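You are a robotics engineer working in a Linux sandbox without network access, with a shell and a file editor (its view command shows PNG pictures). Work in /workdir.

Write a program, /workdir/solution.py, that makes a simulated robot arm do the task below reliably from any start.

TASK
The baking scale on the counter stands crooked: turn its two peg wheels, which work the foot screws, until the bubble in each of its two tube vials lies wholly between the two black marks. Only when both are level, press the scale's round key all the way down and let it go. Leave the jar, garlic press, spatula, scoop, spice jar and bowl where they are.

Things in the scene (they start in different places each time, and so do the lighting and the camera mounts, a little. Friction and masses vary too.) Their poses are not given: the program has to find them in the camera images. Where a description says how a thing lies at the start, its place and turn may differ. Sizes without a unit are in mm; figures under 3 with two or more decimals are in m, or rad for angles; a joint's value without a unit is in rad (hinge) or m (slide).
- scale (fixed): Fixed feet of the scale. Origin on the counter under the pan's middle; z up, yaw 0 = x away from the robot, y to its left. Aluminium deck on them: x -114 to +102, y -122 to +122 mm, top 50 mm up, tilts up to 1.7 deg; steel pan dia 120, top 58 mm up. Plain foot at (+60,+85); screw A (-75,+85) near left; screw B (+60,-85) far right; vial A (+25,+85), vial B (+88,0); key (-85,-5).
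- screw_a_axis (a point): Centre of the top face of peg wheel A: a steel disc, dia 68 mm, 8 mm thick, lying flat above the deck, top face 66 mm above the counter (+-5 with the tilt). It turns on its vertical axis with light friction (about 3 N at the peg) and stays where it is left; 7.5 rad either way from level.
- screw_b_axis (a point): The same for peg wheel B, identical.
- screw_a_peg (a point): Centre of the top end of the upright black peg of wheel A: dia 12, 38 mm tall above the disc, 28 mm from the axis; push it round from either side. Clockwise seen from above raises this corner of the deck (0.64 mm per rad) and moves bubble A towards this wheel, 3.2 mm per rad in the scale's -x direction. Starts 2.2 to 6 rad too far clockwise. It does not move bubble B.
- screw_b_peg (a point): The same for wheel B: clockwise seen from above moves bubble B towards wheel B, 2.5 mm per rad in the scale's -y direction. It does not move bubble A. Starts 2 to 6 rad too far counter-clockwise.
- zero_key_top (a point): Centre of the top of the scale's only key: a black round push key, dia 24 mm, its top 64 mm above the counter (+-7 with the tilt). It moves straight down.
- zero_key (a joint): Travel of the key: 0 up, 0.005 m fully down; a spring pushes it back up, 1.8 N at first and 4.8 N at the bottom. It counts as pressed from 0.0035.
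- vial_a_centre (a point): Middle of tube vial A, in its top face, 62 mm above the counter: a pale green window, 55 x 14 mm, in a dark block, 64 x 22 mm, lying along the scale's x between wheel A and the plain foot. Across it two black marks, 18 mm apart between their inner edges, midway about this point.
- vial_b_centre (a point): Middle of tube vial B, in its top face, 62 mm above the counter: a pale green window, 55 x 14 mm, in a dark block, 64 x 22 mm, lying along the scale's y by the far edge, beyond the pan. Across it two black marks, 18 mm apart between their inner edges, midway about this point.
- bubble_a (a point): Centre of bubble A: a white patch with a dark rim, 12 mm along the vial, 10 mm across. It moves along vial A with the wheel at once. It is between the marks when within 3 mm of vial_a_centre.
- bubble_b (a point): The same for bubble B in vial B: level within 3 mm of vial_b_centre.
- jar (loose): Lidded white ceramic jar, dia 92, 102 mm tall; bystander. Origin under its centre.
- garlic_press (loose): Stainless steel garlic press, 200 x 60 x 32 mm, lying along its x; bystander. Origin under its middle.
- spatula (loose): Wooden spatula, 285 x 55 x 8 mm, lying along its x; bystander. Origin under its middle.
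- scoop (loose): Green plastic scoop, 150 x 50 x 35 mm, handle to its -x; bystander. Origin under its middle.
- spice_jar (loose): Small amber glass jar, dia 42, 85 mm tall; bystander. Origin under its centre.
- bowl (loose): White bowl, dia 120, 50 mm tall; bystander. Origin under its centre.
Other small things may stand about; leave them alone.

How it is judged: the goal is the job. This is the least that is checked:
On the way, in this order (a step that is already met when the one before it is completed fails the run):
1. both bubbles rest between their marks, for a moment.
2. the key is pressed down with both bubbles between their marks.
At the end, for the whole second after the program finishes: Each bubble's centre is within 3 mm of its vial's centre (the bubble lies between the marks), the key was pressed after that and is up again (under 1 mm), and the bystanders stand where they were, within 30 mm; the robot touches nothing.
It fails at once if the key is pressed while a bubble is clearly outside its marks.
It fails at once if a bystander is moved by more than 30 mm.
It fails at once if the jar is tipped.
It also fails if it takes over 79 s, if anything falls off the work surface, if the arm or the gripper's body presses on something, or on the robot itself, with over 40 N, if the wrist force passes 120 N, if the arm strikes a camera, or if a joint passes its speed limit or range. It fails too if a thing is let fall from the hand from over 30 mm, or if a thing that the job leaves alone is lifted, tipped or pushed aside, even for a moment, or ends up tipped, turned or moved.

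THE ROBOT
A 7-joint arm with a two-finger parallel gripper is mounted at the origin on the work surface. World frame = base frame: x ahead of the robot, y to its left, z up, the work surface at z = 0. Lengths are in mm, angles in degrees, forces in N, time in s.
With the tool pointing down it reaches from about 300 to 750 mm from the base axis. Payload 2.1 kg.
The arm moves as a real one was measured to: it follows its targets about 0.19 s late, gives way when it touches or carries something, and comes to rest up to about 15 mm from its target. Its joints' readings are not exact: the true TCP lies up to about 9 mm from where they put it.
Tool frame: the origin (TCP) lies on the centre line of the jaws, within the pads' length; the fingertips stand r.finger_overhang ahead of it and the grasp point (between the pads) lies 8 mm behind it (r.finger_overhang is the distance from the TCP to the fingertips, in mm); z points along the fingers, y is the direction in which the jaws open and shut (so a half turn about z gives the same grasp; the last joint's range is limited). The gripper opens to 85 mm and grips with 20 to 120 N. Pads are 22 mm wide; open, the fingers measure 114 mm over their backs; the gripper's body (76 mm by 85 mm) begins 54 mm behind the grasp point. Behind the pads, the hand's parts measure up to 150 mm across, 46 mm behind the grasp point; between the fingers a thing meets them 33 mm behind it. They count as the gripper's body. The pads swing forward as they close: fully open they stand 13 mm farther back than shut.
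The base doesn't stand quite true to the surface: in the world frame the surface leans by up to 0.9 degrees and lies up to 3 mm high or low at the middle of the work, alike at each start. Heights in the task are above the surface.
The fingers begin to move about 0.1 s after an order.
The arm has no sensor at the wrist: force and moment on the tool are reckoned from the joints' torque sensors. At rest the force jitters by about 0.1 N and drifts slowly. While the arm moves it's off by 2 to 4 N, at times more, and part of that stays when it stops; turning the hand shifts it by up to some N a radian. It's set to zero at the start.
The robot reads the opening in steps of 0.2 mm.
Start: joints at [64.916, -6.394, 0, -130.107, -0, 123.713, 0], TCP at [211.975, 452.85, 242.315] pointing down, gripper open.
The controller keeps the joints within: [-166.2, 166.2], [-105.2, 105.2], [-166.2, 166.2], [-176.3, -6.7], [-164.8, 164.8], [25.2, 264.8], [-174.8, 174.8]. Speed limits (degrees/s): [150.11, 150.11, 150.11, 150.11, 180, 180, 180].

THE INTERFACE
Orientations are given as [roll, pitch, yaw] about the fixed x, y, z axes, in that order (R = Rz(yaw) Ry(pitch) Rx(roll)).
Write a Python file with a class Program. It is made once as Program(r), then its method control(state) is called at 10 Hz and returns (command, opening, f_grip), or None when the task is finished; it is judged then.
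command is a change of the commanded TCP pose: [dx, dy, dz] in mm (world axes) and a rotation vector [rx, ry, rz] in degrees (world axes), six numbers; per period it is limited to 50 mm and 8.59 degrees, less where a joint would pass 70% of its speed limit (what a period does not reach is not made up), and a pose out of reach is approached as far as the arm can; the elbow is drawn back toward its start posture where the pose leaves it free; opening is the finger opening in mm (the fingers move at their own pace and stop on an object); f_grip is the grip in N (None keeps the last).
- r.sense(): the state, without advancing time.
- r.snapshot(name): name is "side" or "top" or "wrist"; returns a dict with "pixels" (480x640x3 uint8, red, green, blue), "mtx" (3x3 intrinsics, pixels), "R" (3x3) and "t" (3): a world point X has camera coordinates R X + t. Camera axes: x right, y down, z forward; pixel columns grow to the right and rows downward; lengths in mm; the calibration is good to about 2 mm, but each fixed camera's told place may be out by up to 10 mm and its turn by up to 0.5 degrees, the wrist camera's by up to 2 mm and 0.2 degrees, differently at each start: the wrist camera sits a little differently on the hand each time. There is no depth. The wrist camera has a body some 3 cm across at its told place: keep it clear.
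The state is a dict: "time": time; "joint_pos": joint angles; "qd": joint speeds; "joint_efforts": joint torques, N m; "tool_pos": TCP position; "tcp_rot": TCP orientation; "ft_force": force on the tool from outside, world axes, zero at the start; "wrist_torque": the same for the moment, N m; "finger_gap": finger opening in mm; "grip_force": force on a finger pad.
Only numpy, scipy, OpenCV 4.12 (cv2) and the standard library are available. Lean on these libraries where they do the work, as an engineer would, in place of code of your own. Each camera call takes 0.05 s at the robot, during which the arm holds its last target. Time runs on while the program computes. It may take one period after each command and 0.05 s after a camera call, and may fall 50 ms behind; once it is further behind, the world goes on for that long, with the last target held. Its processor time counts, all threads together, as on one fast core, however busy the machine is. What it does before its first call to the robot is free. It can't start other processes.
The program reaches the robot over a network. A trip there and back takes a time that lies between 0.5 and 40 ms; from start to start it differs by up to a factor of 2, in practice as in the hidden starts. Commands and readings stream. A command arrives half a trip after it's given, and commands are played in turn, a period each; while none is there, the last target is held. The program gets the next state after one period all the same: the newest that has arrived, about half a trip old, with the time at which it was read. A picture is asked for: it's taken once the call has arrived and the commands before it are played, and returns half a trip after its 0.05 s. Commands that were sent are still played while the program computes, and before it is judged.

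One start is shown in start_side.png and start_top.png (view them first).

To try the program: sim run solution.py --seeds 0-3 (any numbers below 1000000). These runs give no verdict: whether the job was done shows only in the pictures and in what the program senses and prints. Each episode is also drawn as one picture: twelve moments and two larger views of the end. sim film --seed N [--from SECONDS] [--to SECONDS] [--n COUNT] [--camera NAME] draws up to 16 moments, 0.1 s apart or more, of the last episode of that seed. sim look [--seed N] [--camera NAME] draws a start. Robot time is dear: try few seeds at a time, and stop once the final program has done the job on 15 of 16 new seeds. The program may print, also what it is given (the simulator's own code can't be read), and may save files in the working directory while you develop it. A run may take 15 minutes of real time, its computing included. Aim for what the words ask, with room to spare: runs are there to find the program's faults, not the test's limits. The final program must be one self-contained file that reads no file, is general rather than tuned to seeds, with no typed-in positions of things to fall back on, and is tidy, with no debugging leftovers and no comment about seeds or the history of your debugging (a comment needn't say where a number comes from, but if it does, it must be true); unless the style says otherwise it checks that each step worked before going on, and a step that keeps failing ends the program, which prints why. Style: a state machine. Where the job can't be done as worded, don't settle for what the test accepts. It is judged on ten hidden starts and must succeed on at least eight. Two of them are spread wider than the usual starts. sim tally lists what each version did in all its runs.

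View /workdir/start_side.png

View /workdir/start_top.png

```bash
cd /workdir; ls -la; sim --help; sim run --help; sim look --help; nproc; python3 -c "import cv2,scipy,numpy;print(cv2.__version__)"
```

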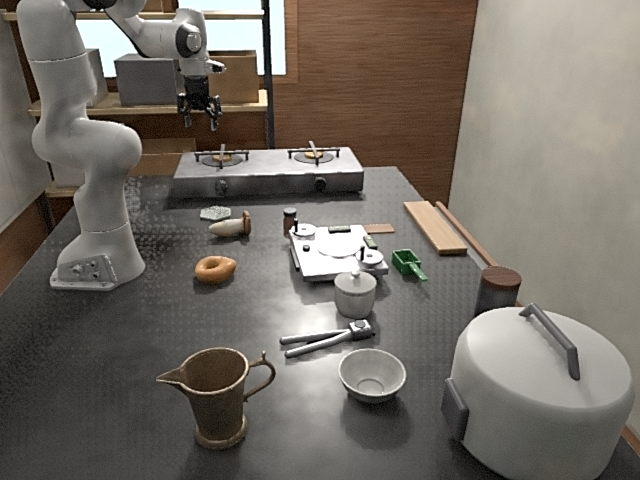

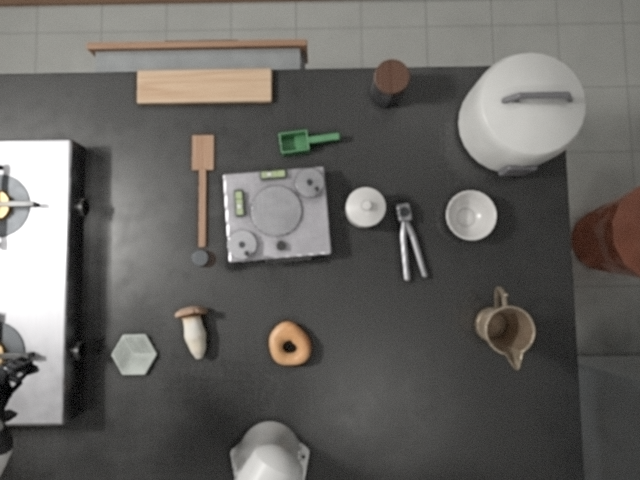

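```text
total 836
drwxr-xr-x  3 agent agent   4096 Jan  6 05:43 .
drwxr-xr-x 23 root  root    4096 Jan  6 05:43 ..
drwxr-xr-x  2 agent agent   4096 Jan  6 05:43 pics
-rw-r--r--  1 agent agent 447037 Jan  1  1970 start_side.png
-rw-r--r--  1 agent agent 392826 Jan  1  1970 start_top.png
usage: sim [-h] {run,look,film,tally} ...

positional arguments:
  {run,look,film,tally}

options:
  -h, --help            show this help message and exit
usage: sim run [-h] [--seeds SEEDS] [--film] program

positional arguments:
  program

options:
  -h, --help     show this help message and exit
  --seeds SEEDS
  --film
usage: sim look [-h] [--seed SEED] [--camera CAMERA]

options:
  -h, --help       show this help message and exit
  --seed SEED
  --camera CAMERA
4
4.12.0
```

```bash
cd /workdir; for s in 0 1 2 3 4 5; do sim look --seed $s --camera top; done; sim look --seed 0 --camera wrist; sim look --seed 1; ls -R pics
```

```text
picture: /workdir/pics/look_1.png
picture: /workdir/pics/look_2.png
picture: /workdir/pics/look_3.png
picture: /workdir/pics/look_4.png
picture: /workdir/pics/look_5.png
picture: /workdir/pics/look_6.png
picture: /workdir/pics/look_7.png
picture: /workdir/pics/look_8.png
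pics:
look_1.png
look_2.png
look_3.png
look_4.png
look_5.png
look_6.png
look_7.png
look_8.png
```

```bash
cd /workdir; python3 -c "
import cv2,numpy as np
im=[cv2.imread(f'pics/look_{i}.png') for i in range(1,9)]
print([i.shape for i in im])
cv2.imwrite('m.png',np.vstack([np.hstack(im[0:3]),np.hstack(im[3:6])]))"
```

View /workdir/m.png

View /workdir/pics/look_7.png

```text
[(480, 640, 3), (480, 640, 3), (480, 640, 3), (480, 640, 3), (480, 640, 3), (480, 640, 3), (480, 640, 3), (480, 640, 3)]
```

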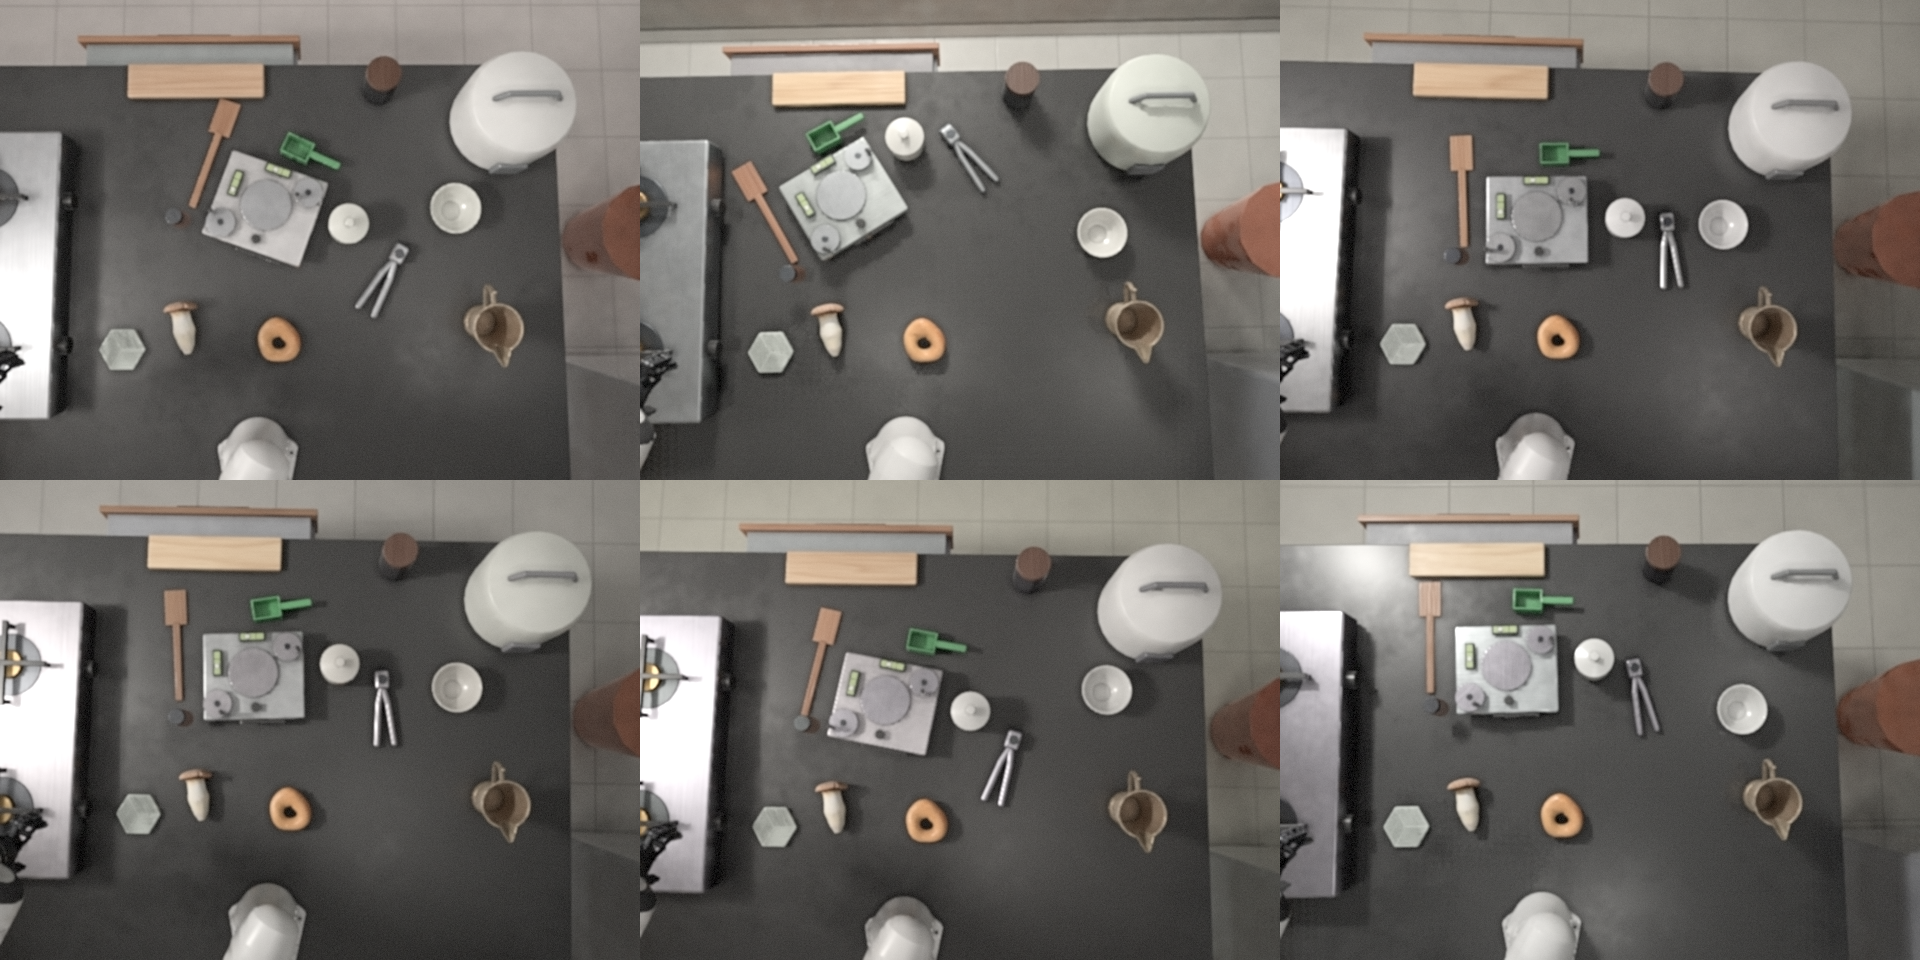

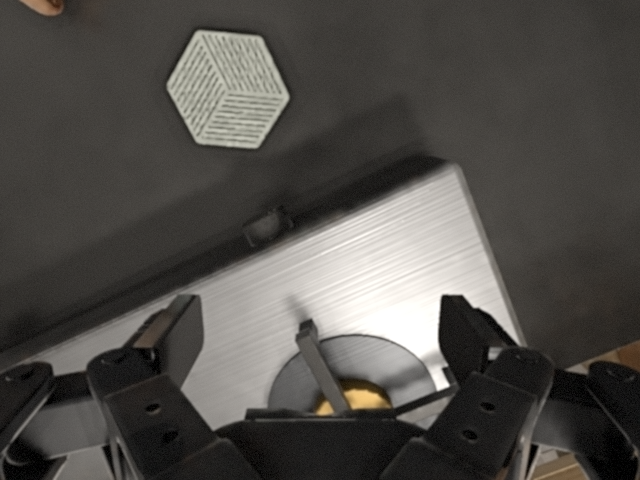

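```bash
cd /workdir; mkdir -p d; cat > probe.py <<'E'
import numpy as np, cv2, pickle, os, time
from scipy.spatial.transform import Rotation as Ro
np.set_printoptions(precision=2,suppress=True,linewidth=200)
def rot(s): return Ro.from_euler('xyz',s['tcp_rot'],degrees=True)
class Program:
    def __init__(s,r):
        s.r=r; s.g=s.run(); s.log=[]; s.shots=[]; print(r.finger_overhang, r.sense())
    def control(s,st):
        s.s=st
        try: c=next(s.g)
        except StopIteration:
            pickle.dump((s.log,s.shots),open('d/probe_%d.pkl'%(time.time()*1000),'wb')); return None
        s.log.append((st,s.p.copy(),s.R.as_matrix())); return c
    def shot(s,n):
        im=s.r.snapshot(n); s.shots.append((n,im,s.r.sense()))
        if n=='wrist':
            st=s.r.sense(); R=rot(st).as_matrix(); C=-im['R'].T@im['t']
            print('cam in tool',R.T@(C-st['tool_pos']),(im['R']@R).ravel(), im['mtx'].ravel())
    def go(s,p,yaw,n,op,hold=12):
        R=Ro.from_euler('xyz',[180,0,yaw],degrees=True); p=np.array(p,float)
        dp=p-s.p; dr=(R*s.R.inv()).as_rotvec(degrees=True)
        u=np.linspace(0,1,n+1); u=np.diff(u*u*(3-2*u))
        for k in list(u)+[0]*hold:
            s.p=s.p+dp*k; s.R=Ro.from_rotvec(dr*k,degrees=True)*s.R
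            yield (list(dp*k)+list(dr*k),op,20)
        print(s.s['time'],'err',s.s['tool_pos']-s.p,(rot(s.s)*s.R.inv()).as_rotvec(degrees=True),'q',np.array(s.s['joint_pos']),'f',np.array(s.s['ft_force']))
    def run(s):
        s.p=np.array(s.s['tool_pos']); s.R=rot(s.s)
        s.shot('top'); s.shot('side'); s.shot('wrist')
        y0=s.s['tcp_rot'][2]
        yield from s.go([480,0,260],0,25,85)
        s.shot('wrist'); s.shot('top')
        yield from s.go([500,0,200],0,10,35)
        s.shot('wrist')
        yield from s.go([500,60,150],60,14,35)
        s.shot('wrist')
        yield from s.go([560,-60,150],-60,25,0)
        s.shot('wrist');s.shot('side')
E
sim run probe.py --seeds 0-1
```

```text
seed 0: ran (14.02 s)
  peaks (forces smoothed over 0.04 s; joint_speed as a share of its limit): {'wrist_N': 0.78, 'joint_speed': 0.35}
  printed:
    11.0 {'time': 0.0, 'joint_pos': array([  64.92,   -6.27,    0.  , -130.13,   -0.  ,  123.72,    0.  ]), 'qd': array([-0.21, -0.08, -0.17,  0.01,  0.1 ,  0.3 ,  0.02]), 'joint_efforts': array([ -0.07, -26.69,  -0.13,  23.25,   0.67,   2.49,   0.08]), 'tool_pos': array([211.85, 452.59, 241.1 ]), 'tcp_rot': array([180.  ,   0.13,  64.92]), 'ft_force': array([0., 0., 0.]), 'wrist_torque': array([-0., -0., -0.]), 'grip_force': 0.0, 'finger_gap': 85.491}
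    cam in tool [ -65.57   -2.27 -131.29] [-0.   -1.   -0.    0.97 -0.   -0.26  0.26 -0.    0.97] [389.98   0.   321.75   0.   389.98 231.71   0.     0.     1.  ]
    3.8667 err [ 0.09 -0.82 -3.28] [-0.6  -1.07 -0.39] q [  15.48  -11.84  -14.76 -133.59   -4.32  123.11    3.71] f [ 2.79 -3.25 -0.76]
    cam in tool [ -65.56   -2.23 -131.28] [-0.   -1.   -0.    0.97 -0.   -0.26  0.26 -0.    0.97] [389.98   0.   321.75   0.   389.98 231.71   0.     0.     1.  ]
    6.1833 err [-5.18 -1.45 -2.29] [-0.84  0.73 -0.44] q [   7.58   -3.38   -7.37 -133.59   -1.65  129.49    1.71] f [ 2.47 -3.42  0.25]
    cam in tool [ -65.57   -2.26 -131.28] [-0.   -1.   -0.    0.97 -0.   -0.26  0.26 -0.    0.97] [389.98   0.   321.75   0.   389.98 231.71   0.     0.     1.  ]
    8.8417 err [-1.78 -3.75  0.41] [-0.7   0.75 -0.54] q [   7.89    2.27   -1.23 -134.7    -0.8   136.14  -52.22] f [ 0.42 -0.06  0.32]
    cam in tool [ -65.6    -2.25 -131.29] [-0.   -1.   -0.    0.97 -0.   -0.26  0.26 -0.    0.97] [389.98   0.   321.75   0.   389.98 231.71   0.     0.     1.  ]
    12.6 err [-1.92 -0.84 -2.41] [-0.56 -0.8   0.72] q [   0.45   10.68   -6.62 -124.32    1.08  135.77   52.46] f [ 2.47 -6.56 -0.47]
    cam in tool [ -65.56   -2.25 -131.28] [-0.   -1.   -0.    0.97 -0.   -0.26  0.26 -0.    0.97] [389.98   0.   321.75   0.   389.98 231.71   0.     0.     1.  ]
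seed 1: ran (13.98 s)
  peaks (forces smoothed over 0.04 s; joint_speed as a share of its limit): {'wrist_N': 0.78, 'joint_speed': 0.35}
  printed:
    11.0 {'time': 0.0, 'joint_pos': array([  64.92,   -6.27,    0.  , -130.13,    0.  ,  123.72,   -0.  ]), 'qd': array([-0.18, -0.  ,  0.22,  0.19,  0.13,  0.14,  0.08]), 'joint_efforts': array([ -0.07, -26.64,  -0.11,  23.31,   0.71,   2.51,   0.08]), 'tool_pos': array([211.85, 452.59, 241.1 ]), 'tcp_rot': array([-180.  ,    0.13,   64.92]), 'ft_force': array([0., 0., 0.]), 'wrist_torque': array([ 0.  , -0.01,  0.  ]), 'grip_force': 0.0, 'finger_gap': 85.491}
    cam in tool [ -65.57   -2.27 -131.28] [-0.   -1.   -0.    0.97 -0.   -0.26  0.26 -0.    0.97] [389.98   0.   321.75   0.   389.98 231.71   0.     0.     1.  ]
    3.8583 err [ 0.09 -0.82 -3.28] [-0.6  -1.07 -0.39] q [  15.44  -11.84  -14.72 -133.59   -4.31  123.11    3.71] f [-3.25  1.53 -0.76]
    cam in tool [ -65.57   -2.22 -131.28] [-0.   -1.   -0.    0.97 -0.   -0.26  0.26 -0.    0.97] [389.98   0.   321.75   0.   389.98 231.71   0.     0.     1.  ]
    6.1667 err [-5.19 -1.45 -2.3 ] [-0.84  0.73 -0.44] q [   7.56   -3.38   -7.35 -133.59   -1.64  129.49    1.71] f [-3.26  1.11  1.73]
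    cam in tool [ -65.57   -2.27 -131.28] [-0.   -1.   -0.    0.97 -0.   -0.26  0.26 -0.    0.97] [389.98   0.   321.75   0.   389.98 231.71   0.     0.     1.  ]
    8.825 err [-1.79 -3.74  0.41] [-0.7   0.75 -0.54] q [   7.89    2.27   -1.23 -134.7    -0.8   136.14  -52.22] f [ 0.15 -0.34  1.34]
    cam in tool [ -65.6    -2.25 -131.28] [-0.   -1.   -0.    0.97 -0.   -0.26  0.26 -0.    0.97] [389.98   0.   321.75   0.   389.98 231.71   0.     0.     1.  ]
    12.575 err [-1.91 -0.83 -2.4 ] [-0.56 -0.8   0.72] q [   0.43   10.68   -6.6  -124.32    1.08  135.77   52.46] f [-4.79  2.63  0.55]
    cam in tool [ -65.56   -2.24 -131.27] [-0.   -1.   -0.    0.97 -0.   -0.26  0.26 -0.    0.97] [389.98   0.   321.75   0.   389.98 231.71   0.     0.     1.  ]
seed 0 drawn, picture: /workdir/pics/film_2_0.png
seed 1 drawn, picture: /workdir/pics/film_2_1.png
2 run
```

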